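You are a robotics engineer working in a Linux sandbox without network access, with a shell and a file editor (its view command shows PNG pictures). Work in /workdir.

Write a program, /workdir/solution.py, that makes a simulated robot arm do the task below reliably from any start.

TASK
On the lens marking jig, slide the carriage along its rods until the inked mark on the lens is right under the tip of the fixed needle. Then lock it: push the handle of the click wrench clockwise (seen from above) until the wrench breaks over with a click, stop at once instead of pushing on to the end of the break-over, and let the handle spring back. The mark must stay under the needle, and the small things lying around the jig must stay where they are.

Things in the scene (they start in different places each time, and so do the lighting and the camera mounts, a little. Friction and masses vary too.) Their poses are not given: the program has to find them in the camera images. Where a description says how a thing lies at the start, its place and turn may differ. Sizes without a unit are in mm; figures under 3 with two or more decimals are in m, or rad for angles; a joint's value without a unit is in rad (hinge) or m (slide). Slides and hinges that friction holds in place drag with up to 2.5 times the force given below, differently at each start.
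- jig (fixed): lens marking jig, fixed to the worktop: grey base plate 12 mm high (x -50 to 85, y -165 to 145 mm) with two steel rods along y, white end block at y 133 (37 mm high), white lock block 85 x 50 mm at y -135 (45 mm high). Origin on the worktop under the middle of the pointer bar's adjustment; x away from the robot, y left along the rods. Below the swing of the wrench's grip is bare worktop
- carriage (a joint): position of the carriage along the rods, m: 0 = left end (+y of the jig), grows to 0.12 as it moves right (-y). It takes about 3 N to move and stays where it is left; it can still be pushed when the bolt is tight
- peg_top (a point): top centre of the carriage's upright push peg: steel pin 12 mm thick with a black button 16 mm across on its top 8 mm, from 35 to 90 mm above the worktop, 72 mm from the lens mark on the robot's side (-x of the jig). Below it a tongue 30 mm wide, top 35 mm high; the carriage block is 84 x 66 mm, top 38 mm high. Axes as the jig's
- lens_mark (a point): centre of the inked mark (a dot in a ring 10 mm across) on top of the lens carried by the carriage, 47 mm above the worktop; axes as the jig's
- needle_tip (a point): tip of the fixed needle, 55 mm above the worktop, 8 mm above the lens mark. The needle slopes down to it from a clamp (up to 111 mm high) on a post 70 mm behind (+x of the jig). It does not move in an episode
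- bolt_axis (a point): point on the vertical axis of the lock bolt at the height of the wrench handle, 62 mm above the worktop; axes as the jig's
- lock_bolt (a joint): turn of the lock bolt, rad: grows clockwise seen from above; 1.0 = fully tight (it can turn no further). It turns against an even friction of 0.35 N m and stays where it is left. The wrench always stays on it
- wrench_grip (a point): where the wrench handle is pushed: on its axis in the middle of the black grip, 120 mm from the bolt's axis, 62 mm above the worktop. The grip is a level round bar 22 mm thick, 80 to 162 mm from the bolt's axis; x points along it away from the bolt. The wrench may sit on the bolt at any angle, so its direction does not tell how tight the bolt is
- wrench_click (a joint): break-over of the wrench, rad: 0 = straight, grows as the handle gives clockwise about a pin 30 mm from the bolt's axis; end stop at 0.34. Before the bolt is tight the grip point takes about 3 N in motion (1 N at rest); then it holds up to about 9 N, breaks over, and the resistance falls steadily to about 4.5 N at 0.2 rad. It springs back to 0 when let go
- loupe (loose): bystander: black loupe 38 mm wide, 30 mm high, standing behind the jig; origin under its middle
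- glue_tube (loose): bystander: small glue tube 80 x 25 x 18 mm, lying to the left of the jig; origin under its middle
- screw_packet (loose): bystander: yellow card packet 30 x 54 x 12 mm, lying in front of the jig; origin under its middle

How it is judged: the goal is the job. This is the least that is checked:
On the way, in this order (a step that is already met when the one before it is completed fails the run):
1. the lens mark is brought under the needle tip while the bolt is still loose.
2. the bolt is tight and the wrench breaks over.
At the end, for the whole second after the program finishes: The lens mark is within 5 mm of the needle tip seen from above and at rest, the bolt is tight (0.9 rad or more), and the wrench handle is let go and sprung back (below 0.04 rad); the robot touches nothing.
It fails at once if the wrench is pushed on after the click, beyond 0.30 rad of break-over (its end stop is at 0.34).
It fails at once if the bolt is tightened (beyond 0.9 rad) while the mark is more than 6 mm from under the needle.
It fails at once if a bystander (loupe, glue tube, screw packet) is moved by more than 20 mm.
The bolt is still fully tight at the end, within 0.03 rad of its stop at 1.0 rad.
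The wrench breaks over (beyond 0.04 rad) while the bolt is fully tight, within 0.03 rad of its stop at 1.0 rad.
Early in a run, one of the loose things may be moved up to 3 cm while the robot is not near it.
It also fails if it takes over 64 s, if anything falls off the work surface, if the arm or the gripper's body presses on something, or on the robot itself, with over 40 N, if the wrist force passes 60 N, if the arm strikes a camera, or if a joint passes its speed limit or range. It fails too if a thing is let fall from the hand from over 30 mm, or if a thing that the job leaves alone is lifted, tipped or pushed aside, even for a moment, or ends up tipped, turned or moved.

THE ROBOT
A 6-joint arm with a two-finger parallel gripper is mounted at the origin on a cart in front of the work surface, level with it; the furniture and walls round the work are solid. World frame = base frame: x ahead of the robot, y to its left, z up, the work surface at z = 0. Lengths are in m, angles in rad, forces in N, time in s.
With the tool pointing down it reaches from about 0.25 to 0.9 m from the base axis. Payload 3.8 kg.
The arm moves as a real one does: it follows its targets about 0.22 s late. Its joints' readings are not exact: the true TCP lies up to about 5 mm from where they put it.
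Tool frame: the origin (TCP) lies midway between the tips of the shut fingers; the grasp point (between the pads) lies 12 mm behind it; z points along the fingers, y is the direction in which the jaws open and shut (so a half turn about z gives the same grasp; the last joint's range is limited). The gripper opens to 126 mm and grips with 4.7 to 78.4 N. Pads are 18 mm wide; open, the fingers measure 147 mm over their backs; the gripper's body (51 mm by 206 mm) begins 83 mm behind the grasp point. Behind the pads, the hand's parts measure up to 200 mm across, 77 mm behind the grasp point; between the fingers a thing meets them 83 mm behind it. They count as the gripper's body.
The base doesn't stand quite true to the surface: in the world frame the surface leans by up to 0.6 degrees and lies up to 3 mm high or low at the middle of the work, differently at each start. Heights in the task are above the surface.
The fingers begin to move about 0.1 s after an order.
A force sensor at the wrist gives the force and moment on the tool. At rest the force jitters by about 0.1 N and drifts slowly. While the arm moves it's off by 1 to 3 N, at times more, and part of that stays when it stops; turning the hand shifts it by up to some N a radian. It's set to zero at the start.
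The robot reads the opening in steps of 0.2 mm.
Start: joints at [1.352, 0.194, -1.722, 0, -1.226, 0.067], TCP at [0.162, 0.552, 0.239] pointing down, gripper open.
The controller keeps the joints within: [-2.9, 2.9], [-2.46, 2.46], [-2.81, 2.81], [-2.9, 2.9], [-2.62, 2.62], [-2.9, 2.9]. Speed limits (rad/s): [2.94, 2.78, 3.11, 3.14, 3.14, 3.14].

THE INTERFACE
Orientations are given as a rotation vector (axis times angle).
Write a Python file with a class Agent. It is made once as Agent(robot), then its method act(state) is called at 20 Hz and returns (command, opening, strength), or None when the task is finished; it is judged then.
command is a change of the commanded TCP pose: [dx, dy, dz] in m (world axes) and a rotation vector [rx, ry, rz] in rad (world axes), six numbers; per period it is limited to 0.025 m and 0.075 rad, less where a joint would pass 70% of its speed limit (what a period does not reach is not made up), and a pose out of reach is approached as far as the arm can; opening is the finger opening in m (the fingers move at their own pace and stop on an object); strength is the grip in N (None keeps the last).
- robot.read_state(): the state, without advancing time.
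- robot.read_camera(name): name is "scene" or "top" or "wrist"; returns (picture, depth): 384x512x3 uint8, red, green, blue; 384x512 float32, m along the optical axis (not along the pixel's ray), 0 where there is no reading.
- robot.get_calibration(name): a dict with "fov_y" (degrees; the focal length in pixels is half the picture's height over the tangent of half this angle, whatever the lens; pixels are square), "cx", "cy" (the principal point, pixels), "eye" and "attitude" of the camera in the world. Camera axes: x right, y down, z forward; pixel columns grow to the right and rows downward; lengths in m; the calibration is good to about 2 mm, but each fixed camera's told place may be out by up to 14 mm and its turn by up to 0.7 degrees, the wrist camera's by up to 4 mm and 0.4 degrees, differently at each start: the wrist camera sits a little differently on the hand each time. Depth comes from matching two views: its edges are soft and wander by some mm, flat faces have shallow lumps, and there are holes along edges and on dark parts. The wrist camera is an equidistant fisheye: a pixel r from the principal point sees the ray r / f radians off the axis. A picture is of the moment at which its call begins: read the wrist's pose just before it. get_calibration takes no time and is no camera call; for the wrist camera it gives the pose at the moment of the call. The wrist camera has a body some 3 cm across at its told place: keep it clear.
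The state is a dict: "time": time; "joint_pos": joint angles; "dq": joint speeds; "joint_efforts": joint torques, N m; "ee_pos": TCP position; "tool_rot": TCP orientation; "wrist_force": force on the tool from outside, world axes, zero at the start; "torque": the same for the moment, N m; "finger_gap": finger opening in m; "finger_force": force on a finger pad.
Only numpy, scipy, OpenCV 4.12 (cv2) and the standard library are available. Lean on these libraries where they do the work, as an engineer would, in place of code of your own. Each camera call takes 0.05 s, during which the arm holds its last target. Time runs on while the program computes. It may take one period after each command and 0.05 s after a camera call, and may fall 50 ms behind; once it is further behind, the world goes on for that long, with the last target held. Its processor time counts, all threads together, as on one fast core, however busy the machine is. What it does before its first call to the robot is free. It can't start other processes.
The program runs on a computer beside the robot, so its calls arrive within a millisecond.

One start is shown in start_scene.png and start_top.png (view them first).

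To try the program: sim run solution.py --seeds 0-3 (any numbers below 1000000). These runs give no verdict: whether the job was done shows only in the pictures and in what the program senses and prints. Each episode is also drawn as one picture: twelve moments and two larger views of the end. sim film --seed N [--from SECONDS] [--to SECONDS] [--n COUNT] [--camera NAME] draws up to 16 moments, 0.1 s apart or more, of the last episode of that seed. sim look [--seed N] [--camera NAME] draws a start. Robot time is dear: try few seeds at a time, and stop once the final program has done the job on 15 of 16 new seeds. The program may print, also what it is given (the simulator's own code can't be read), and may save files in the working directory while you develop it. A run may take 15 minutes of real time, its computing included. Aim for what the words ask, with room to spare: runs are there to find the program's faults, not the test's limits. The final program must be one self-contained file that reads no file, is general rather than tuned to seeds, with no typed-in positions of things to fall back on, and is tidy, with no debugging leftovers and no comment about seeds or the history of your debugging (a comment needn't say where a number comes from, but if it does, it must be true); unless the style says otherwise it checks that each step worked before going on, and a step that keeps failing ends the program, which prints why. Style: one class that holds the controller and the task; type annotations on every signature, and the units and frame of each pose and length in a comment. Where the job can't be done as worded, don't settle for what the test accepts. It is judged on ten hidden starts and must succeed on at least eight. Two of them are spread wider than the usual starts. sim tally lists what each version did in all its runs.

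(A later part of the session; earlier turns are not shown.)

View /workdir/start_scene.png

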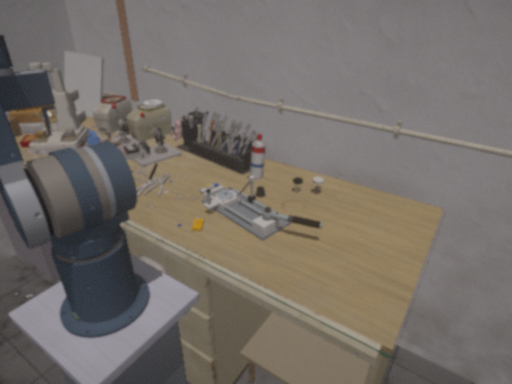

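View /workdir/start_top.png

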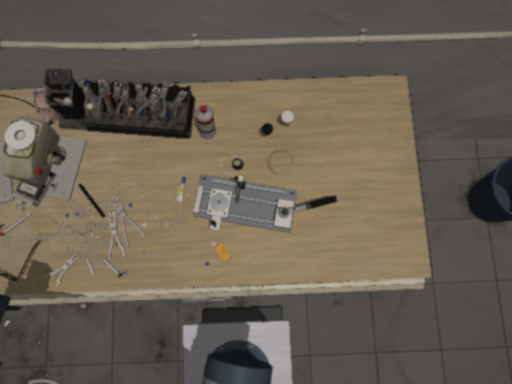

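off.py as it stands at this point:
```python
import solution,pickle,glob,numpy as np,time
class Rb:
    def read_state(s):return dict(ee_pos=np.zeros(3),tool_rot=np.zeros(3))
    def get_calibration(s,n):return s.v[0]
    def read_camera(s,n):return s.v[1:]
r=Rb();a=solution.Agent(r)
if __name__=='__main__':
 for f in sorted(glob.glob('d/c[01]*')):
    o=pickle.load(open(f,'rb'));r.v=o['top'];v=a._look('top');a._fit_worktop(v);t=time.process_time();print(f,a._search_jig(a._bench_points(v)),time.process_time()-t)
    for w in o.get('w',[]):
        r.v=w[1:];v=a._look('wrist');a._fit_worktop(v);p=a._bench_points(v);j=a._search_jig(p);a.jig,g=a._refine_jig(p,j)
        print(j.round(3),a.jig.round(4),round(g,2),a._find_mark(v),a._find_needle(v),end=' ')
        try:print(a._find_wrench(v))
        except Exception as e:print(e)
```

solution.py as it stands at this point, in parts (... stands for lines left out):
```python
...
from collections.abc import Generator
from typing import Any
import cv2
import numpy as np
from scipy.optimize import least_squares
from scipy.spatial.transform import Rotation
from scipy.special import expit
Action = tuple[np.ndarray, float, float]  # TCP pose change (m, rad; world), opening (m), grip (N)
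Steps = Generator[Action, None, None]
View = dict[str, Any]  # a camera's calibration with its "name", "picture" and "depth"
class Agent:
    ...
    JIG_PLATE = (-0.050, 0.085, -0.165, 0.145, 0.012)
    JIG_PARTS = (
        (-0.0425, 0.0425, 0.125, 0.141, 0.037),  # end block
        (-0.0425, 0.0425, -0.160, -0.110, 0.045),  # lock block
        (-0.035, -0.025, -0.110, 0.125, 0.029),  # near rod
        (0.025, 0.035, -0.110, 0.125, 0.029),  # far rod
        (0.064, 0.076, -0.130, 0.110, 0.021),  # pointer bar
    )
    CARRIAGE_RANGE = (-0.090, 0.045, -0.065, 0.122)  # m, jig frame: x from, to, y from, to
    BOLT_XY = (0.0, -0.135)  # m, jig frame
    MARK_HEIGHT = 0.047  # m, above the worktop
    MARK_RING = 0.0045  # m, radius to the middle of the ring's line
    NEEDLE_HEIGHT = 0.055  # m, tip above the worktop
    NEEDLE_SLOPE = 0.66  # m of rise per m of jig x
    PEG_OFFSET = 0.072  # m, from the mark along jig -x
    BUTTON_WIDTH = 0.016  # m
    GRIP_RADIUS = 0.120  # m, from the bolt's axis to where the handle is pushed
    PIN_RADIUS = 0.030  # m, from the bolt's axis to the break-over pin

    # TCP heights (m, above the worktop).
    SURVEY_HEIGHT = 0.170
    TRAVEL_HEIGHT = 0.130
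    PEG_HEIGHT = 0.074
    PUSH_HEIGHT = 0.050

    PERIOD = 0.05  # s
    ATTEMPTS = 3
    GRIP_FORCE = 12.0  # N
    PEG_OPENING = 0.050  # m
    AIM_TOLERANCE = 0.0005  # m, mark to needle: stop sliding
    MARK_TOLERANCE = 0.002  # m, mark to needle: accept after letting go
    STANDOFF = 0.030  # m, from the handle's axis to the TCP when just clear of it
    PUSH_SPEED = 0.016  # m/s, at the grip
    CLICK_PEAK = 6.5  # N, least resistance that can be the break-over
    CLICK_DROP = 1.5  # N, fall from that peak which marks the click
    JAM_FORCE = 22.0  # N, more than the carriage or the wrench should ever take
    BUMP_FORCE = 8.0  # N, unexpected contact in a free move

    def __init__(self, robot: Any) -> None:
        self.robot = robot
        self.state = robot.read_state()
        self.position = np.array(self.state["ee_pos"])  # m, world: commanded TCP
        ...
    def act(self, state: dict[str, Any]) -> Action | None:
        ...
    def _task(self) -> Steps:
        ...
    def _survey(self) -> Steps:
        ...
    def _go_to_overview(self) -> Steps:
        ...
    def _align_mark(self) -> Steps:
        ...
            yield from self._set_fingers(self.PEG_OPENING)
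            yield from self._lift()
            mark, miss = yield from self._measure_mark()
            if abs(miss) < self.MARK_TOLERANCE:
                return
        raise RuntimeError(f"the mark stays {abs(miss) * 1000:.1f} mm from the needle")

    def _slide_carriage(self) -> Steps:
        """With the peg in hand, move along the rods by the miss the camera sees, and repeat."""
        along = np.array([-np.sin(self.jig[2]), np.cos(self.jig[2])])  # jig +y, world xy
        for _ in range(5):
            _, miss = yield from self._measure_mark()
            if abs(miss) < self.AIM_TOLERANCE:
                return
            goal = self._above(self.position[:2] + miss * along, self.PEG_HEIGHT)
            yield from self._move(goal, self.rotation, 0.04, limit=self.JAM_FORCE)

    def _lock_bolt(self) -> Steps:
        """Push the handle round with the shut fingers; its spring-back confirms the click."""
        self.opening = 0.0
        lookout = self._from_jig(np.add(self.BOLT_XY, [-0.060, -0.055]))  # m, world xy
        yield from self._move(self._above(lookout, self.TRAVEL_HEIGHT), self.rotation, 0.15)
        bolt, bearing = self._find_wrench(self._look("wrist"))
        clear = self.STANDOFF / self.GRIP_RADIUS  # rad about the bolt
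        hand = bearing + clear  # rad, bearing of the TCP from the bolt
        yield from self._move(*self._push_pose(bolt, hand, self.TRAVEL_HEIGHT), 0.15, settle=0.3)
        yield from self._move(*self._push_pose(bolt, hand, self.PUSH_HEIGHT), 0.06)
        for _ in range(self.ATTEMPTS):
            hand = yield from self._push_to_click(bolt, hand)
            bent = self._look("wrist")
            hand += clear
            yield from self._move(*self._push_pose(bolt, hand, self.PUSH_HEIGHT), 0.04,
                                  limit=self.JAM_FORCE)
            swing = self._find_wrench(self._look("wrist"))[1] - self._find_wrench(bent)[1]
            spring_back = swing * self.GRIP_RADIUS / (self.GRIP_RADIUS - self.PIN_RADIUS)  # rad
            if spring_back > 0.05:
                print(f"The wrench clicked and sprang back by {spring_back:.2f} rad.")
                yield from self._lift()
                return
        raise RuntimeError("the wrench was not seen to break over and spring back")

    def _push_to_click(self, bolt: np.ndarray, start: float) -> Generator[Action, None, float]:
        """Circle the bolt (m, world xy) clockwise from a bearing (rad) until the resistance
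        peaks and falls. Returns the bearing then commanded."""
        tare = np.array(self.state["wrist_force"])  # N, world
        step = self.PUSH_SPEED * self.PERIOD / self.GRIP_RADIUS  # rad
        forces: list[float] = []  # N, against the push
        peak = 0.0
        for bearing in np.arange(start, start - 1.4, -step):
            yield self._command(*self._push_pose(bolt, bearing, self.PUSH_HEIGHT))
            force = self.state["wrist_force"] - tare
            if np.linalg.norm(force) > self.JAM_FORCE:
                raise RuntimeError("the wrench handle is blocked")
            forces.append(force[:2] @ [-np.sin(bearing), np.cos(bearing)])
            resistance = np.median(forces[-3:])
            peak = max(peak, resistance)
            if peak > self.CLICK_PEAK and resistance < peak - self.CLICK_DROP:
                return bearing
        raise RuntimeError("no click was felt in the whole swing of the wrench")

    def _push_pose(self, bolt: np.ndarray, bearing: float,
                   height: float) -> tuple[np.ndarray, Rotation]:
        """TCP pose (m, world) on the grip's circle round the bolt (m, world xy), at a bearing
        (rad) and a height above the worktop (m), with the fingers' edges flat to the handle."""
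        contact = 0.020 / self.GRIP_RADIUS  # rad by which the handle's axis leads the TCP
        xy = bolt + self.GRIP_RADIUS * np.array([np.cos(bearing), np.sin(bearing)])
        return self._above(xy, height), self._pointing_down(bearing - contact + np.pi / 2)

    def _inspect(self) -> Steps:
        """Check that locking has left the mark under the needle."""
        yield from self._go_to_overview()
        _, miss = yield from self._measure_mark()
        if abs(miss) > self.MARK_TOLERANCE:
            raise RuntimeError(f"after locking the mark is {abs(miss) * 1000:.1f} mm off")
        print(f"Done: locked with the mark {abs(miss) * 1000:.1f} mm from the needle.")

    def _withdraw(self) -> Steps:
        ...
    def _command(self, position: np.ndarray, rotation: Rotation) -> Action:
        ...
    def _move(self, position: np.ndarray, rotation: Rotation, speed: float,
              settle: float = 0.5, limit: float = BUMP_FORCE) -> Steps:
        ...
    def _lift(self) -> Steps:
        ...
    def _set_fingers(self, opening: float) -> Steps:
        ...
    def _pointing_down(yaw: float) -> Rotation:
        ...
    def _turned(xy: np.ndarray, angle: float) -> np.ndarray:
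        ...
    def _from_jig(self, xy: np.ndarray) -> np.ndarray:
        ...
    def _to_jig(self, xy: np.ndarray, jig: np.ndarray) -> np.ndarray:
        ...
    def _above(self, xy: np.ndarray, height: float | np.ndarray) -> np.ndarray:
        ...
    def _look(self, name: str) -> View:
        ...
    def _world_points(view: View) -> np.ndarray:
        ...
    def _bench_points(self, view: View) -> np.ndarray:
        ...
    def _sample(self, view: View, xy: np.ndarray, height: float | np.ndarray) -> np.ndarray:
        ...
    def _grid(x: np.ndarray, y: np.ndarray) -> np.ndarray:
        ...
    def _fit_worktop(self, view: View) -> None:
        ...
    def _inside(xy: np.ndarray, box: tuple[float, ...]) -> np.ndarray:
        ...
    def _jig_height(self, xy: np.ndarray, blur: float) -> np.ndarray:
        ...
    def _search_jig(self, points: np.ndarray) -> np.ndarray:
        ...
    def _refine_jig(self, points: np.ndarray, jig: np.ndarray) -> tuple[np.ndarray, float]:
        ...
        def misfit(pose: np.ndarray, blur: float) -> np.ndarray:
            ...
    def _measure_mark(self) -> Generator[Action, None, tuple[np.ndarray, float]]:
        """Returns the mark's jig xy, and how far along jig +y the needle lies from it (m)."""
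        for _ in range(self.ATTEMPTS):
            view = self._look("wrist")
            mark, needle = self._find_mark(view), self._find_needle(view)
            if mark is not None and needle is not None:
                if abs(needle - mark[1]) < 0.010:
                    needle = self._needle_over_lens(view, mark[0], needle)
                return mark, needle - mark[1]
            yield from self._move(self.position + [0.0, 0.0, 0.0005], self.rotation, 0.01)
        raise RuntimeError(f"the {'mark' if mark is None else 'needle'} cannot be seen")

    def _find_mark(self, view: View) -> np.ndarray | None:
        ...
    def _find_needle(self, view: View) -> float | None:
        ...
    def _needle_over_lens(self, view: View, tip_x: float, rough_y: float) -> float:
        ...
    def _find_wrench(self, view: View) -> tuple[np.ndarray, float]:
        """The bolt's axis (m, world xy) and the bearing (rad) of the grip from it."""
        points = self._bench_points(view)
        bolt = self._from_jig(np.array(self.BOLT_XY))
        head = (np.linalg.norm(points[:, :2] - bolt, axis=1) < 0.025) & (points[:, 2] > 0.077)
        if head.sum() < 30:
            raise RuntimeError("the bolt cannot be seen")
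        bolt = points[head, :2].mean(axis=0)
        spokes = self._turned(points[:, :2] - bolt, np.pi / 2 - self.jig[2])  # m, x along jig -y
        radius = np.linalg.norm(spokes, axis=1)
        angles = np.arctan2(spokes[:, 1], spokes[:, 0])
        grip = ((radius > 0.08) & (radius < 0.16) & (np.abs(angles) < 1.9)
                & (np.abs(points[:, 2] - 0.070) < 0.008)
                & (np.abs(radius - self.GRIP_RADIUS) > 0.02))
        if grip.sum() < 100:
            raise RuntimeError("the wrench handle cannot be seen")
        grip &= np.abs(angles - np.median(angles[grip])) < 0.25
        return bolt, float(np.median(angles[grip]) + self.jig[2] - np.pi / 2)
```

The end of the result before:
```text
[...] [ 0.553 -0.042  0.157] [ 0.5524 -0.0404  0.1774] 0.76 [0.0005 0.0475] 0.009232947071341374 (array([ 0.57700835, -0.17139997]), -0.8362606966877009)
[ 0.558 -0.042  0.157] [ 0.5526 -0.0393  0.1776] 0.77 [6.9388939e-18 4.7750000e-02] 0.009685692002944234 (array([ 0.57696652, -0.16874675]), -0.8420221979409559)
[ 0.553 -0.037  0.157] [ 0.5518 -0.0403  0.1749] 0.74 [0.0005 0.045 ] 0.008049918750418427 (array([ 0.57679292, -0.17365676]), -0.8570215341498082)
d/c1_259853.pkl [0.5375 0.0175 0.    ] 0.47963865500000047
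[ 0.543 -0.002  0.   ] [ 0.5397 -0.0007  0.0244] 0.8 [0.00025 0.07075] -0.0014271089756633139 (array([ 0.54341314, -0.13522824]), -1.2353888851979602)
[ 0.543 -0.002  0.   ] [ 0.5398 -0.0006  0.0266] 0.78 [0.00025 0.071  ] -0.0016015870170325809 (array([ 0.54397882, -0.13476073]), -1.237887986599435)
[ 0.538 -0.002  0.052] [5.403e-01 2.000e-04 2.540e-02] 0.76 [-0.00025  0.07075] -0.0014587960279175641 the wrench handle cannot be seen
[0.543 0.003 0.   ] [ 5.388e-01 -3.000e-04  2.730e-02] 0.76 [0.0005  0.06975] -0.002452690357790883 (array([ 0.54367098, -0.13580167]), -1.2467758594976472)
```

```bash
cd /workdir; cat > plot.py <<'E'
import pickle,glob,os,sys,numpy as np,cv2
from off import a
fs=sorted(glob.glob('d/r_*'),key=os.path.getmtime)[-int(sys.argv[1]):]
rows=[]
for f in fs:
    o=pickle.load(open(f,'rb'));L=[l for l in o['log'] if l[2]];im=np.full((300,700,3),255,np.uint8)
    for k in range(0,14,2):cv2.line(im,(0,270-k*20),(700,270-k*20),(220,220,220));cv2.putText(im,str(k),(0,270-k*20),0,.4,(0,0,0))
    cv2.putText(im,f,(300,15),0,.5,(0,0,0));pp=None
    for st,p,ph in L:
        d=p[:2]-o['bolt'];d/=np.linalg.norm(d);F=st['wrist_force']-L[0][0]['wrist_force'];x=int((st['time']-L[0][0]['time'])*60)
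        q=[(x,int(270-20*v)) for v in(F[:2]@[-d[1],d[0]],F[:2]@d,F[2])]
        if pp:
            for u,v,c in zip(pp,q,[(0,0,255) if ph=='push' else (0,0,0),(0,180,0),(255,100,0)]):cv2.line(im,u,v,c)
        pp=q
    V=o['views'];t,v,a.jig,a.worktop=V[-1]
    m=a._find_mark(v);m=np.zeros(2) if m is None else m
    g=np.linspace(.025,-.025,300);z=cv2.cvtColor(np.clip(a._sample(v,a._grid(g+m[0],g+m[1]),.047),0,255).astype(np.uint8),8)
    rows.append(np.hstack([im,V[-3][1]['picture'][20:320,60:400,::-1],V[-2][1]['picture'][20:320,60:400,::-1],z]))
cv2.imwrite('m.png',np.vstack(rows))
E
cat solution.py dbg_tail.py > dbg.py; sim run dbg.py --seeds 0-2; python3 plot.py 3
```

View /workdir/m.png

```text
seed 0: ran (27.4 s, 0.4 s of it while the program computed)
  peaks (forces smoothed over 0.04 s; joint_speed as a share of its limit): {'wrist_N': 24.01, 'joint_speed': 0.28}
  printed:
    id 258955 top [ 0.563 -0.037  0.157] jig [ 0.5526 -0.0395  0.1769] 0.78
    t 3.8 mark [ 0.  47.5] miss -38.19 gap 50.0 [ 0.3 -0.5 -0.2]
    t 6.7 mark [ 0.  48.3] miss -37.77 gap 15.4 [-0.3  1.7  2.6]
    t 8.2 mark [-0.2 13.5] miss -3.89 gap 15.4 [-0.5  4.1 21.6]
    t 8.9 mark [0.  9.8] miss -0.26 gap 15.4 [-1.9  3.7 22.2]
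    t 10.7 mark [-0.2  9.5] miss -0.21 gap 50.0 [ 0.7 -0.3  0. ]
    t 12.6 wrench (array([ 0.5763678 , -0.17352779]), -0.8813503951275083)
    t 22.8 wrench (array([ 0.57905957, -0.17580157]), -1.3789195562687633)
    t 22.8 wrench (array([ 0.5780618 , -0.17623504]), -1.5001576963746859)
    The wrench clicked and sprang back by 0.16 rad.
    t 26.1 mark [0.  9.5] miss -0.22 gap 0.5 [ 0.5 -0.4  0.3]
    Done: locked with the mark 0.2 mm from the needle.
seed 1: ran (10.66 s, 0.41 s of it while the program computed)
  peaks (forces smoothed over 0.04 s; joint_speed as a share of its limit): {'wrist_N': 25.64, 'joint_speed': 0.26}
  printed:
    id 259853 top [0.538 0.018 0.   ] jig [5.403e-01 4.000e-04 2.530e-02] 0.78
    t 3.5 mark [-0.2 70.5] miss -72.49 gap 50.0 [-0.5  0.2 -0.1]
    t 6.3 mark [-0.2 74.3] miss -75.21 gap 15.4 [-2.3  0.8  3.2]
    Stopped: the hand met an obstacle at [0.467 0.049 0.076] m
seed 2: ran (28.37 s, 0.38 s of it while the program computed)
  peaks (forces smoothed over 0.04 s; joint_speed as a share of its limit): {'wrist_N': 22.57, 'joint_speed': 0.27}
  printed:
    id 239429 top [0.528 0.028 0.157] jig [0.5109 0.0155 0.1715] 0.79
    t 3.4 mark [-0.5 58. ] miss -51.73 gap 50.0 [ 0.1 -0.2  0. ]
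    t 6.3 mark [-0.7 59. ] miss -51.79 gap 15.7 [-0.2 -2.   3.3]
    t 8.2 mark [-0.7 10. ] miss -3.66 gap 15.4 [ 3.3  3.4 20.6]
    t 8.9 mark [-0.5  6.3] miss 0.04 gap 15.4 [ 2.9  3.3 20.7]
    t 10.7 mark [-0.5  5.8] miss -0.07 gap 50.0 [ 0.2 -0.2 -0.2]
    t 12.5 wrench (array([ 0.53370308, -0.11774189]), -1.054753687448561)
    t 23.8 wrench (array([ 0.53529424, -0.11699146]), -1.7182435132959648)
    t 23.8 wrench (array([ 0.53480797, -0.1165871 ]), -1.8278703866160673)
    The wrench clicked and sprang back by 0.15 rad.
    t 27.0 mark [-0.2  5.3] miss 0.05 gap 0.5 [-0.2 -0.5 -0.1]
    Done: locked with the mark 0.0 mm from the needle.
seed 0 drawn, picture: /workdir/pics/film_10_0.png
seed 1 drawn, picture: /workdir/pics/film_10_1.png
seed 2 drawn, picture: /workdir/pics/film_10_2.png
3 run
```

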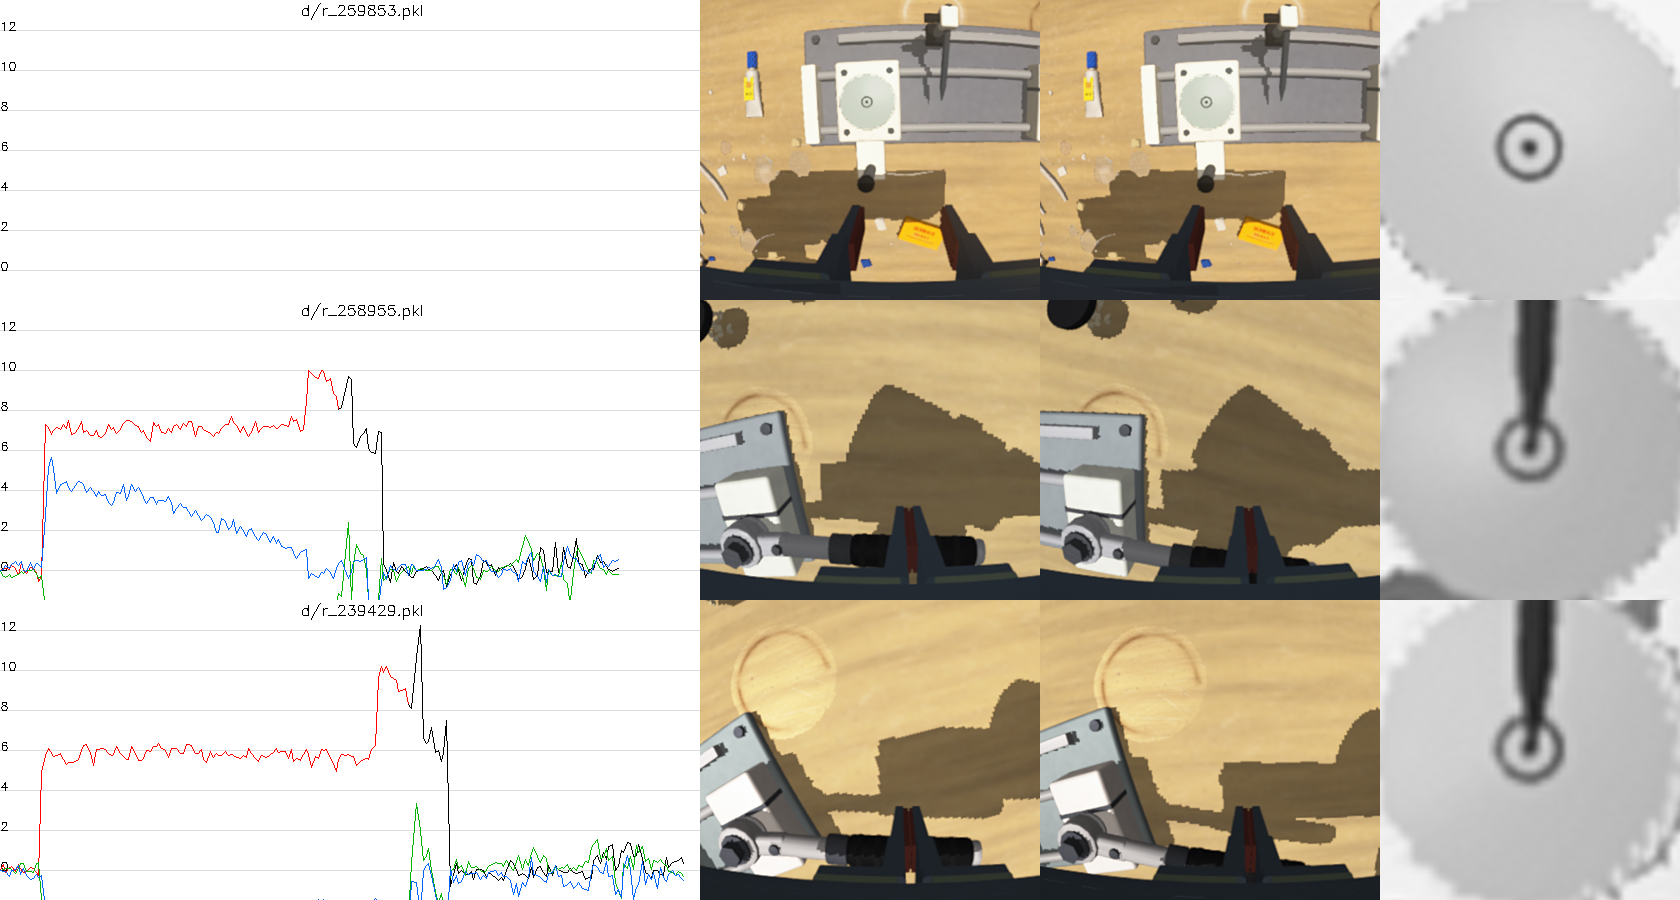

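```bash
cd /workdir; python3 -c "
import pickle,numpy as np
np.set_printoptions(suppress=True,precision=1)
o=pickle.load(open('d/r_239429.pkl','rb'));b=o['bolt']
for i,(st,p,ph) in enumerate(o['log']):
    t=st['time']
    if 5.2<t<9.2 and i%3==0: print('%.2f'%t,p*1e3,(st['ee_pos']-p)*1e3,st['wrist_force'],round(st['finger_gap']*1e3,1))
    if 21.4<t<23.2 or (ph=='push' and i%12==0):
        f=lambda q:120*np.arctan2(*(q[:2]-b)[::-1]);d=p[:2]-b;d/=np.linalg.norm(d);F=st['wrist_force']
        print('%.2f'%t,ph,np.array([f(p),f(st['ee_pos']),1e3*np.linalg.norm(st['ee_pos'][:2]-b),1e3*st['ee_pos'][2]]),np.array([F[:2]@[-d[1],d[0]],F[:2]@d,F[2]]))
"; sim film --seed 2 --from 14 --to 25 --n 8
```

View /workdir/pics/film_10_2.png

```text
5.33 [429.6  60.2  78.7] [ 0.2  0.5 21.5] [ 0.2 -0.1 -0.2] 50.0
5.47 [429.6  60.2  73.7] [-0.2  0.9 13.9] [-0.  -0.5 -0.2] 50.0
5.62 [429.6  60.2  73.5] [-0.3  0.9  5.4] [-0.2 -0.2 -0.1] 50.0
5.78 [429.6  60.2  73.5] [-0.1  1.   2. ] [-0.1 -0.5  0.2] 50.0
5.92 [429.6  60.2  73.5] [0.4 1.1 1.7] [-0.6 -0.4  0.5] 50.0
6.08 [429.6  60.2  73.5] [0.4 1.1 1.5] [-0.2 -0.3  0.4] 36.0
6.22 [429.6  60.2  73.5] [0.3 1.1 1.3] [-0.1 -1.8  2.5] 15.4
6.42 [429.7  59.5  73.5] [0.2 1.8 1.3] [-0.4 -2.   4.1] 15.7
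6.58 [430.4  55.7  73.5] [-0.5  5.6  1.2] [-0.7 -2.1  5.4] 15.7
6.72 [431.5  49.1  73.5] [-1.6 12.   1.2] [-2.1  4.   7.1] 15.4
6.88 [433.   40.7  73.6] [-2.5 17.   1.1] [0.9 3.5 8.5] 15.4
7.03 [434.6  31.5  73.6] [-2.9 19.4  1. ] [ 1.4  4.2 13.4] 15.4
7.17 [436.1  22.7  73.6] [-3.  19.7  0.9] [ 4.3  4.4 21.1] 15.4
7.33 [437.3  15.4  73.6] [-2.7 18.   0.8] [ 3.9  4.3 19.4] 15.4
7.47 [438.2  10.8  73.6] [-2.  14.4  0.7] [ 3.3  3.5 20.9] 15.4
7.62 [438.4   9.2  73.6] [-1.1  9.4  0.7] [ 3.2  3.5 20.9] 15.4
7.78 [438.4   9.2  73.6] [-0.5  5.4  0.7] [ 3.   3.8 20.7] 15.4
7.92 [438.4   9.2  73.6] [-0.2  4.   0.6] [ 3.1  3.5 20.5] 15.4
8.07 [438.4   9.2  73.6] [-0.2  3.8  0.7] [ 3.2  3.5 20.8] 15.4
8.28 [438.7   7.4  73.6] [-0.4  5.5  0.7] [ 3.3  3.3 20.5] 15.4
8.43 [439.1   5.6  73.6] [-0.7  6.9  0.6] [ 3.6  3.6 20.5] 15.4
8.57 [439.1   5.6  73.6] [-0.3  4.9  0.6] [ 2.9  3.3 20.5] 15.4
8.72 [439.1   5.6  73.6] [-0.2  3.9  0.6] [ 3.   3.3 20.7] 15.4
8.88 [439.1   5.6  73.6] [-0.1  3.8  0.6] [ 3.1  3.2 20.6] 15.4
9.07 [439.1   5.6  73.6] [-0.1  3.7  0.6] [ 2.8  3.3 20.9] 15.4
15.78 push [-99.  -95.6 119.5  51.9] [0.1 0.1 0.1]
16.38 push [-108.6 -102.6  117.3   48.1] [ 5.7 -3.5 -2.1]
16.98 push [-118.2 -112.5  117.7   48.9] [ 5.9 -3.  -3.7]
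17.57 push [-127.8 -122.1  117.8   49.1] [ 6.1 -3.3 -2.7]
18.18 push [-137.4 -131.7  117.8   49.2] [ 6.1 -3.  -1.9]
18.77 push [-147.  -141.3  117.8   49.3] [ 6.2 -4.2 -1.9]
19.38 push [-156.6 -150.9  117.8   49.3] [ 5.9 -3.9 -2.1]
19.98 push [-166.2 -160.5  117.8   49.5] [ 5.7 -3.4 -1.5]
20.57 push [-175.8 -170.1  117.8   49.5] [ 5.5 -3.7 -2.1]
21.18 push [-185.4 -179.7  117.8   49.6] [ 5.3 -3.8 -1.3]
21.43 push [-189.4 -183.7  117.8   49.6] [ 5.7 -3.8 -1.3]
21.48 push [-190.2 -184.5  117.8   49.6] [ 5.6 -3.6 -1.3]
21.52 push [-191.  -185.3  117.8   49.6] [ 5.6 -3.7 -1.4]
21.57 push [-191.8 -186.2  117.8   49.6] [ 5.2 -3.4 -1.6]
21.62 push [-192.6 -186.9  117.8   49.6] [ 5.4 -3.8 -1.4]
21.68 push [-193.4 -187.7  117.8   49.6] [ 5.5 -3.5 -1.2]
21.73 push [-194.2 -188.5  117.7   49.5] [ 5.5 -3.5 -1.2]
21.77 push [-195.  -189.3  117.8   49.6] [ 5.5 -3.4 -1.3]
21.82 push [-195.8 -190.2  117.7   49.5] [ 6.  -3.1 -1.5]
21.88 push [-196.6 -191.   117.8   49.6] [ 6.2 -2.9 -1. ]
21.93 push [-197.4 -191.2  117.8   49.6] [ 9.5 -5.7 -2.7]
21.98 push [-198.2 -191.5  117.9   49.8] [10.1 -5.9 -3.9]
22.02 push [-199.  -192.2  117.8   49.8] [ 9.8 -4.6 -3.9]
22.07 push [-199.8 -193.   117.8   49.8] [10.2 -4.6 -4. ]
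22.12 push [-200.6 -193.8  117.8   49.8] [ 9.6 -4.9 -3.5]
22.18 push [-201.4 -194.6  117.8   49.8] [ 9.5 -4.9 -3.3]
22.23 push [-202.2 -195.5  117.8   49.8] [ 9.4 -4.8 -3.8]
22.27 push [-203.  -196.4  117.8   49.8] [ 8.9 -4.4 -3.2]
22.32 push [-203.8 -197.2  117.8   49.8] [ 8.9 -4.5 -3.1]
22.38 push [-204.6 -198.1  117.7   49.7] [ 9.  -4.4 -3.3]
22.43 push [-205.4 -198.9  117.7   49.7] [ 8.2 -4.3 -3.5]
22.48 back [-205.  -199.6  118.    49.9] [ 8.   0.4 -0.2]
22.57 back [-204.1 -201.1  118.2   50.1] [10.6  3.4 -0.2]
22.62 back [-202.5 -201.6  118.4   50.2] [12.2  2.  -2. ]
22.68 back [-200.4 -202.2  118.3   50.2] [6.6 0.5 0.4]
22.73 back [-197.9 -202.3  118.3   50.2] [6.3 0.7 0.6]
22.77 back [-195.  -202.3  118.3   50.2] [6.4 1.1 0.7]
22.82 back [-191.9 -202.4  118.3   50.2] [7.1 0.  0.2]
22.88 back [-188.7 -202.3  118.3   50.3] [ 5.8 -1.  -0.8]
22.93 back [-185.6 -201.   118.6   50.8] [ 5.9 -1.8 -3.8]
22.98 back [-182.8 -198.7  119.2   51.5] [ 5.4 -1.1 -3.9]
23.02 back [-180.2 -195.6  120.1   52. ] [ 5.8 -1.9 -2.1]
23.07 back [-178.2 -192.3  121.1   52.4] [ 7.4 -3.6 -2.9]
23.12 back [-176.6 -190.4  121.3   52.3] [-0.9  0.   0.5]
23.18 back [-175.7 -188.5  121.4   52.1] [-0.3  0.1 -0.2]
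picture: /workdir/pics/part_0_2.png
```

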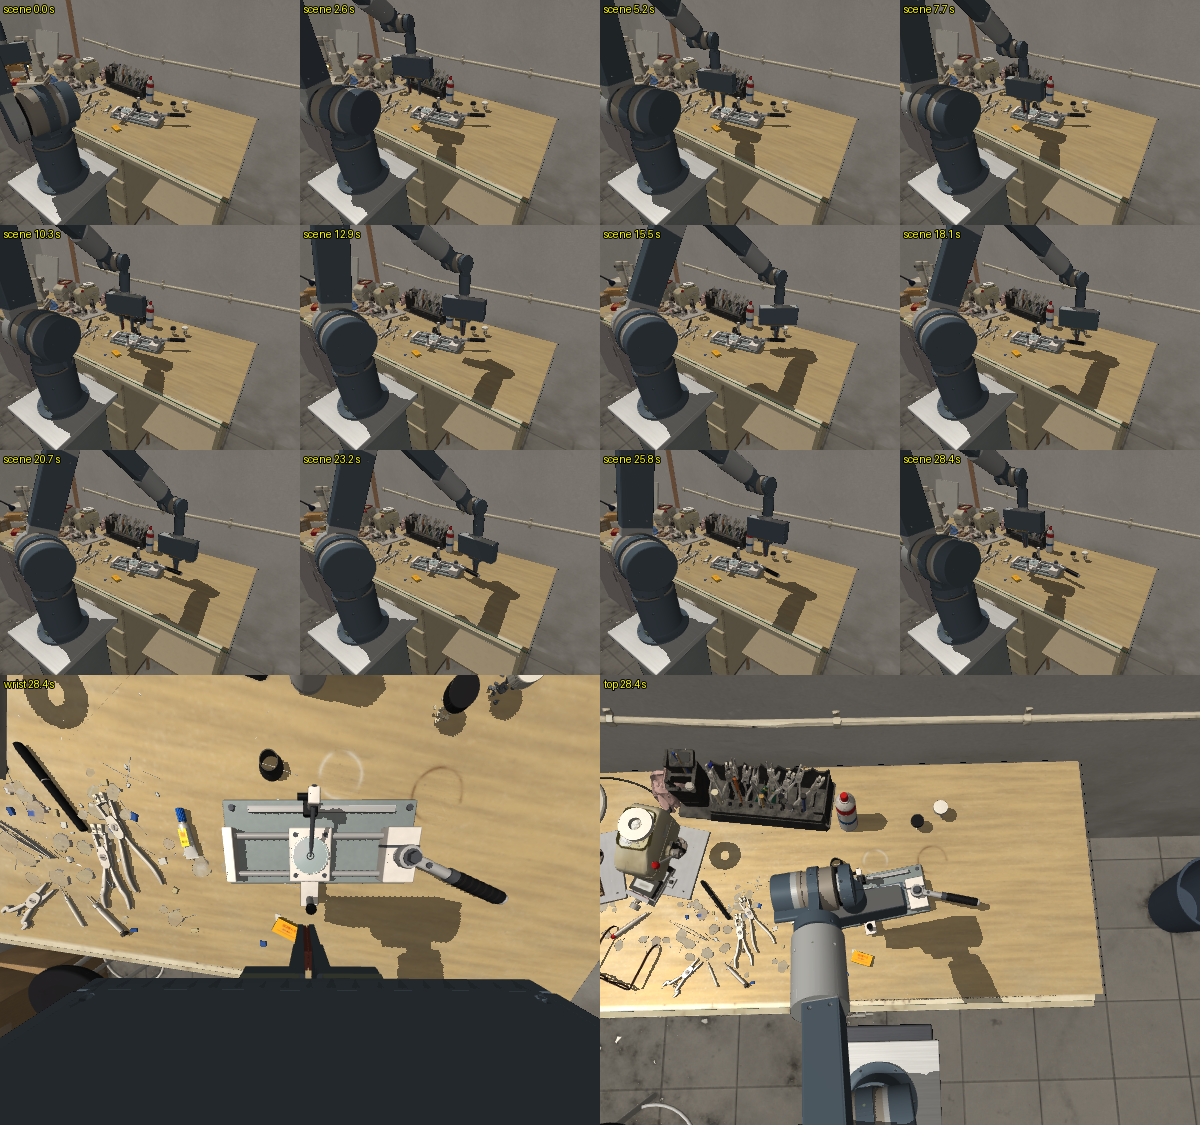

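```bash
cd /workdir; python3 - <<'E'
s=open('solution.py').read()
def rep(a,b):
    global s
    assert s.count(a)==1,a
    s=s.replace(a,b)
def between(a,b,new):
    global s
    i=s.index(a);j=s.index(b,i) if b else len(s);s=s[:i]+new+s[j:]
rep("    PEG_OPENING = 0.050  # m\n","    PEG_OPENING = 0.050  # m, well clear of the peg\n    CAGE_OPENING = 0.019  # m, loose round the peg so that the rods take no clamping load\n")
rep("STANDOFF = 0.030","STANDOFF = 0.033")
rep("    PUSH_SPEED = 0.016","    PUSH_SPEED = 0.014")
rep("    JAM_FORCE =","    TIGHT_RISE = 1.5  # N, step up from the bolt's even friction when it comes tight\n    CLICK_TRAVEL = 0.011  # m, the most that the grip is pushed on after that step\n    JAM_FORCE =")
between("    def _slide_carriage","    def _push_pose",'''    def _slide_carriage(self) -> Steps:
        """Cage the peg, move along the rods by the miss that the camera sees, and repeat."""
        yield from self._set_fingers(self.CAGE_OPENING)
        along = np.array([-np.sin(self.jig[2]), np.cos(self.jig[2])])  # jig +y, world xy
        _, miss = yield from self._measure_mark()
        for _ in range(6):
            goal = self._above(self.position[:2] + 0.92 * miss * along, self.PEG_HEIGHT)
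            yield from self._move(goal, self.rotation, 0.035, limit=self.JAM_FORCE)
            _, miss = yield from self._measure_mark()
            peg_lost = abs(miss) > 0.020
            if abs(miss) < self.AIM_TOLERANCE or peg_lost:
                return

    def _lock_bolt(self) -> Steps:
        """Push the handle round with the shut fingers; its spring-back confirms the click."""
        self.opening = 0.0
        lookout = self._from_jig(np.add(self.BOLT_XY, [-0.060, -0.055]))  # m, world xy
        yield from self._move(self._above(lookout, self.TRAVEL_HEIGHT), self.rotation, 0.15)
        bolt, handle = self._find_wrench(self._look("wrist"))
        clear = self.STANDOFF / self.GRIP_RADIUS  # rad about the bolt
        for _ in range(self.ATTEMPTS):
            hand = handle + clear  # rad, bearing of the TCP from the bolt
            yield from self._move(*self._push_pose(bolt, hand, self.TRAVEL_HEIGHT), 0.15, 0.3)
            yield from self._move(*self._push_pose(bolt, hand, self.PUSH_HEIGHT), 0.06)
            hand = yield from self._push_to_click(bolt, hand)
            bent = self._look("wrist")
            yield from self._move(*self._push_pose(bolt, hand + clear, self.PUSH_HEIGHT), 0.04,
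                                  settle=0.3, limit=self.JAM_FORCE)
            yield from self._lift()
            bolt, handle = self._find_wrench(self._look("wrist"))
            swing = handle - self._find_wrench(bent)[1]  # rad about the bolt
            spring_back = swing * self.GRIP_RADIUS / (self.GRIP_RADIUS - self.PIN_RADIUS)  # rad
            if spring_back > 0.05:
                print(f"The wrench clicked and sprang back by {spring_back:.2f} rad.")
                return
        raise RuntimeError("the wrench was not seen to break over and spring back")

    def _push_to_click(self, bolt: np.ndarray, start: float) -> Generator[Action, None, float]:
        """Circle the bolt (m, world xy) clockwise from a bearing (rad) until the resistance
        peaks and falls, or the handle has given way after the bolt came tight.
        Returns the bearing (rad) then commanded."""
        tare = np.array(self.state["wrist_force"])  # N, world
        step = self.PUSH_SPEED * self.PERIOD / self.GRIP_RADIUS  # rad
        forces: list[float] = []  # N, against the push
        peak = 0.0  # N
        last_bearing = -np.inf  # rad
        for bearing in np.arange(start, start - 1.4, -step):
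            yield self._command(*self._push_pose(bolt, bearing, self.PUSH_HEIGHT))
            force = self.state["wrist_force"] - tare
            if np.linalg.norm(force) > self.JAM_FORCE:
                raise RuntimeError("the wrench handle is blocked")
            forces.append(force[:2] @ [-np.sin(bearing), np.cos(bearing)])
            resistance = np.median(forces[-3:])
            peak = max(peak, resistance)
            earlier = forces[-15:-5]
            was_turning = min(earlier, default=0.0) > 1.0
            if was_turning and resistance > max(np.median(earlier) + self.TIGHT_RISE,
                                                self.CLICK_PEAK):
                last_bearing = max(last_bearing, bearing - self.CLICK_TRAVEL / self.GRIP_RADIUS)
            dropped = peak > self.CLICK_PEAK and resistance < peak - self.CLICK_DROP
            if dropped or bearing < last_bearing:
                return bearing
        raise RuntimeError("no click was felt in the whole swing of the wrench")

''')
between("        spokes = self._turned",None,'''        points = points[np.abs(points[:, 2] - self.HANDLE_HEIGHT) < 0.016]
        # Slid along their rays to the height of the round grip's axis, the points spread evenly
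        # about that axis from whichever side the camera looks.
        eye = view["eye"] - [0.0, 0.0, self._above(bolt, 0.0)[2]]  # m, bench frame
        reach = (eye[2] - self.HANDLE_HEIGHT) / (eye[2] - points[:, 2:])
        outline = eye[:2] + reach * (points[:, :2] - eye[:2])  # m, world xy
        spokes = self._turned(outline - bolt, np.pi / 2 - self.jig[2])  # m, x along jig -y
        angles = np.arctan2(spokes[:, 1], spokes[:, 0])
        from_middle = np.abs(np.linalg.norm(spokes, axis=1) - self.GRIP_RADIUS)  # m
        # The fingers may hide the middle of the grip, so its two ends are used.
        grip = (from_middle > 0.020) & (from_middle < 0.045) & (np.abs(angles) < 1.9)
        if grip.sum() < 100:
            raise RuntimeError("the wrench handle cannot be seen")
        return bolt, float(np.median(angles[grip]) + self.jig[2] - np.pi / 2)
''')
rep("    GRIP_RADIUS =","    HANDLE_HEIGHT = 0.062  # m, the handle's axis above the worktop\n    GRIP_RADIUS =")
rep("self._move(self.position + [0.0, 0.0, 0.0005], self.rotation, 0.01)","self._move(self.position, self.rotation, 0.01, settle=0.1)")
open('solution.py','w').write(s)
p=open('plot.py').read()
p=p.replace("    V=o['views']","""    if L:
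        th=np.unwrap([np.arctan2(*(st['ee_pos'][:2]-o['bolt'])[::-1]) for st,_,_ in L]);n=sum(l[2]=='push' for l in L)
        Ft=np.array([(l[0]['wrist_force']-L[0][0]['wrist_force'])[:2]@[-np.sin(t),np.cos(t)] for l,t in zip(L,th)])
        c=np.argmax(Ft>1.5);pl=np.median(Ft[c:n]);pk=Ft[n-25:n].max();k=n-25+np.argmax(Ft[n-25:n]>(pl+pk)/2)
        print(f,'clear %.1f mm plateau %.1f peak %.1f turn %.2f breakover(kin) %.3f'%((th[0]-th[c])*120,pl,pk,th[c]-th[k],(th[k]-th[:n+20].min())*4/3))
    V=o['views']""")
open('plot.py','w').write(p)
E
cat solution.py dbg_tail.py > dbg.py; sim run dbg.py --seeds 1-4; python3 plot.py 4
```

View /workdir/m.png

```text
seed 1: ran (29.36 s, 0.41 s of it while the program computed)
  peaks (forces smoothed over 0.04 s; joint_speed as a share of its limit): {'wrist_N': 12.64, 'joint_speed': 0.26}
  printed:
    id 259853 top [0.538 0.018 0.   ] jig [5.403e-01 4.000e-04 2.530e-02] 0.78
    t 3.5 mark [-0.2 70.5] miss -72.49 gap 50.0 [-0.5  0.2 -0.1]
    t 6.7 mark [-0.2 74.3] miss -75.47 gap 19.1 [-0.8  0.2 -0.1]
    t 9.2 mark [-0.5  7.3] miss -9.03 gap 19.1 [1.7 6.  5.9]
    t 10.0 mark [-0.5 -1. ] miss -0.92 gap 19.1 [3.5 6.1 4.8]
    t 10.8 mark [-0.5 -1.7] miss -0.19 gap 19.1 [4.2 6.2 4.5]
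    t 12.5 mark [-0.5 -2.2] miss -0.05 gap 50.0 [-0.5  0.1  0.3]
    t 14.3 wrench (array([ 0.54347831, -0.13554943]), -1.2565558118098128)
    t 26.2 wrench (array([ 0.54473823, -0.13678422]), -1.7799350720812053)
    t 26.2 wrench (array([ 0.54498575, -0.13573674]), -1.8413181738908266)
    The wrench clicked and sprang back by 0.08 rad.
    t 28.0 mark [-0.2 -2.2] miss -0.08 gap 0.5 [-0.2  0.1  0.1]
    Done: locked with the mark 0.1 mm from the needle.
seed 2: ran (30.17 s, 0.38 s of it while the program computed)
  peaks (forces smoothed over 0.04 s; joint_speed as a share of its limit): {'wrist_N': 11.63, 'joint_speed': 0.27}
  printed:
    id 239429 top [0.528 0.028 0.157] jig [0.5109 0.0155 0.1715] 0.79
    t 3.4 mark [-0.5 58. ] miss -51.73 gap 50.0 [ 0.1 -0.2  0. ]
    t 6.7 mark [-0.7 59. ] miss -51.78 gap 19.1 [-0.4 -0.1  0.1]
    t 8.7 mark [-0.5 13. ] miss -6.69 gap 19.1 [-3.   2.6 -1.5]
    t 9.4 mark [-0.5  6.5] miss -0.23 gap 19.1 [ 0.4  3.  -3.1]
    t 11.2 mark [-0.5  6. ] miss -0.33 gap 50.0 [-0.  -0.4 -0. ]
    t 13.0 wrench (array([ 0.53399703, -0.11766929]), -1.0517955945653612)
    t 27.0 wrench (array([ 0.5343782 , -0.11687059]), -1.7896412781067674)
    t 27.0 wrench (array([ 0.53445151, -0.1168666 ]), -1.8742314607048611)
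    The wrench clicked and sprang back by 0.11 rad.
    t 28.8 mark [-0.5  5.5] miss -0.22 gap 0.5 [ 0.1 -0.4  0.1]
    Done: locked with the mark 0.2 mm from the needle.
seed 3: ran (31.78 s, 0.38 s of it while the program computed)
  peaks (forces smoothed over 0.04 s; joint_speed as a share of its limit): {'wrist_N': 11.16, 'joint_speed': 0.31}
  printed:
    id 242437 top [ 0.488 -0.122 -0.105] jig [ 0.4857 -0.1088 -0.0857] 0.78
    t 3.9 mark [-0.5 80.8] miss -82.57 gap 50.0 [-0.1  0.1 -0.3]
    t 7.4 mark [-0.2 82. ] miss -82.30 gap 19.1 [-0.1 -0.1 -0.2]
    t 10.2 mark [-0.5  9.5] miss -10.34 gap 19.1 [3.5 5.8 3.4]
    t 11.0 mark [-0.5  0. ] miss -1.11 gap 19.1 [2.3 5.8 4.7]
    t 11.8 mark [-0.5 -1. ] miss -0.11 gap 19.1 [1.9 5.7 4.5]
    t 13.5 mark [-0.5 -1.2] miss -0.21 gap 50.0 [ 0.1 -0.2 -0.7]
    t 15.3 wrench (array([ 0.47352023, -0.24393229]), -1.367856475340272)
    t 28.6 wrench (array([ 0.47370772, -0.24435531]), -2.0046236124221357)
    t 28.6 wrench (array([ 0.47398392, -0.24535612]), -2.102402916672842)
    The wrench clicked and sprang back by 0.13 rad.
    t 30.4 mark [-0.5 -1. ] miss -0.47 gap 0.5 [ 0.5 -0.6 -0.5]
    Done: locked with the mark 0.5 mm from the needle.
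seed 4: ran (29.03 s, 0.33 s of it while the program computed)
  peaks (forces smoothed over 0.04 s; joint_speed as a share of its limit): {'wrist_N': 10.7, 'joint_speed': 0.25}
  printed:
    id 260377 top [ 0.553  0.033 -0.209] jig [ 0.5582  0.0288 -0.1573] 0.78
    t 3.4 mark [-0.2 58. ] miss -60.09 gap 50.0 [0.7 0.5 0.1]
    t 6.5 mark [-0.2 59.5] miss -60.65 gap 19.1 [0.1 0.3 0. ]
    t 8.7 mark [-0.5  5.5] miss -7.50 gap 19.1 [ 3.4  5.  -3. ]
    t 9.4 mark [-0.5 -1.2] miss -0.82 gap 19.1 [ 3.2  5.1 -3.4]
    t 10.2 mark [-0.5 -2. ] miss -0.08 gap 19.1 [ 3.7  4.7 -3.6]
    t 11.9 mark [-0.2 -2.5] miss 0.13 gap 50.0 [0.3 0.6 0.1]
    t 13.7 wrench (array([ 0.53654525, -0.10442922]), -1.544988205284195)
    t 25.8 wrench (array([ 0.53635718, -0.10670607]), -2.0710715196067007)
    t 25.8 wrench (array([ 0.5372252 , -0.10837345]), -2.1382679468956676)
    The wrench clicked and sprang back by 0.09 rad.
    t 27.7 mark [-0.2 -2.5] miss 0.07 gap 0.5 [0.2 0.1 0.2]
    Done: locked with the mark 0.1 mm from the needle.
seed 1 drawn, picture: /workdir/pics/film_14_1.png
seed 2 drawn, picture: /workdir/pics/film_14_2.png
seed 3 drawn, picture: /workdir/pics/film_14_3.png
seed 4 drawn, picture: /workdir/pics/film_14_4.png
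4 run
d/r_259853.pkl clear 12.4 mm plateau 4.7 peak 11.5 turn 0.50 breakover(kin) 0.127
d/r_239429.pkl clear 10.2 mm plateau 6.1 peak 10.4 turn 0.74 breakover(kin) 0.136
d/r_242437.pkl clear 12.4 mm plateau 5.0 peak 9.4 turn 0.64 breakover(kin) 0.160
d/r_260377.pkl clear 13.5 mm plateau 4.7 peak 9.5 turn 0.52 breakover(kin) 0.140
```

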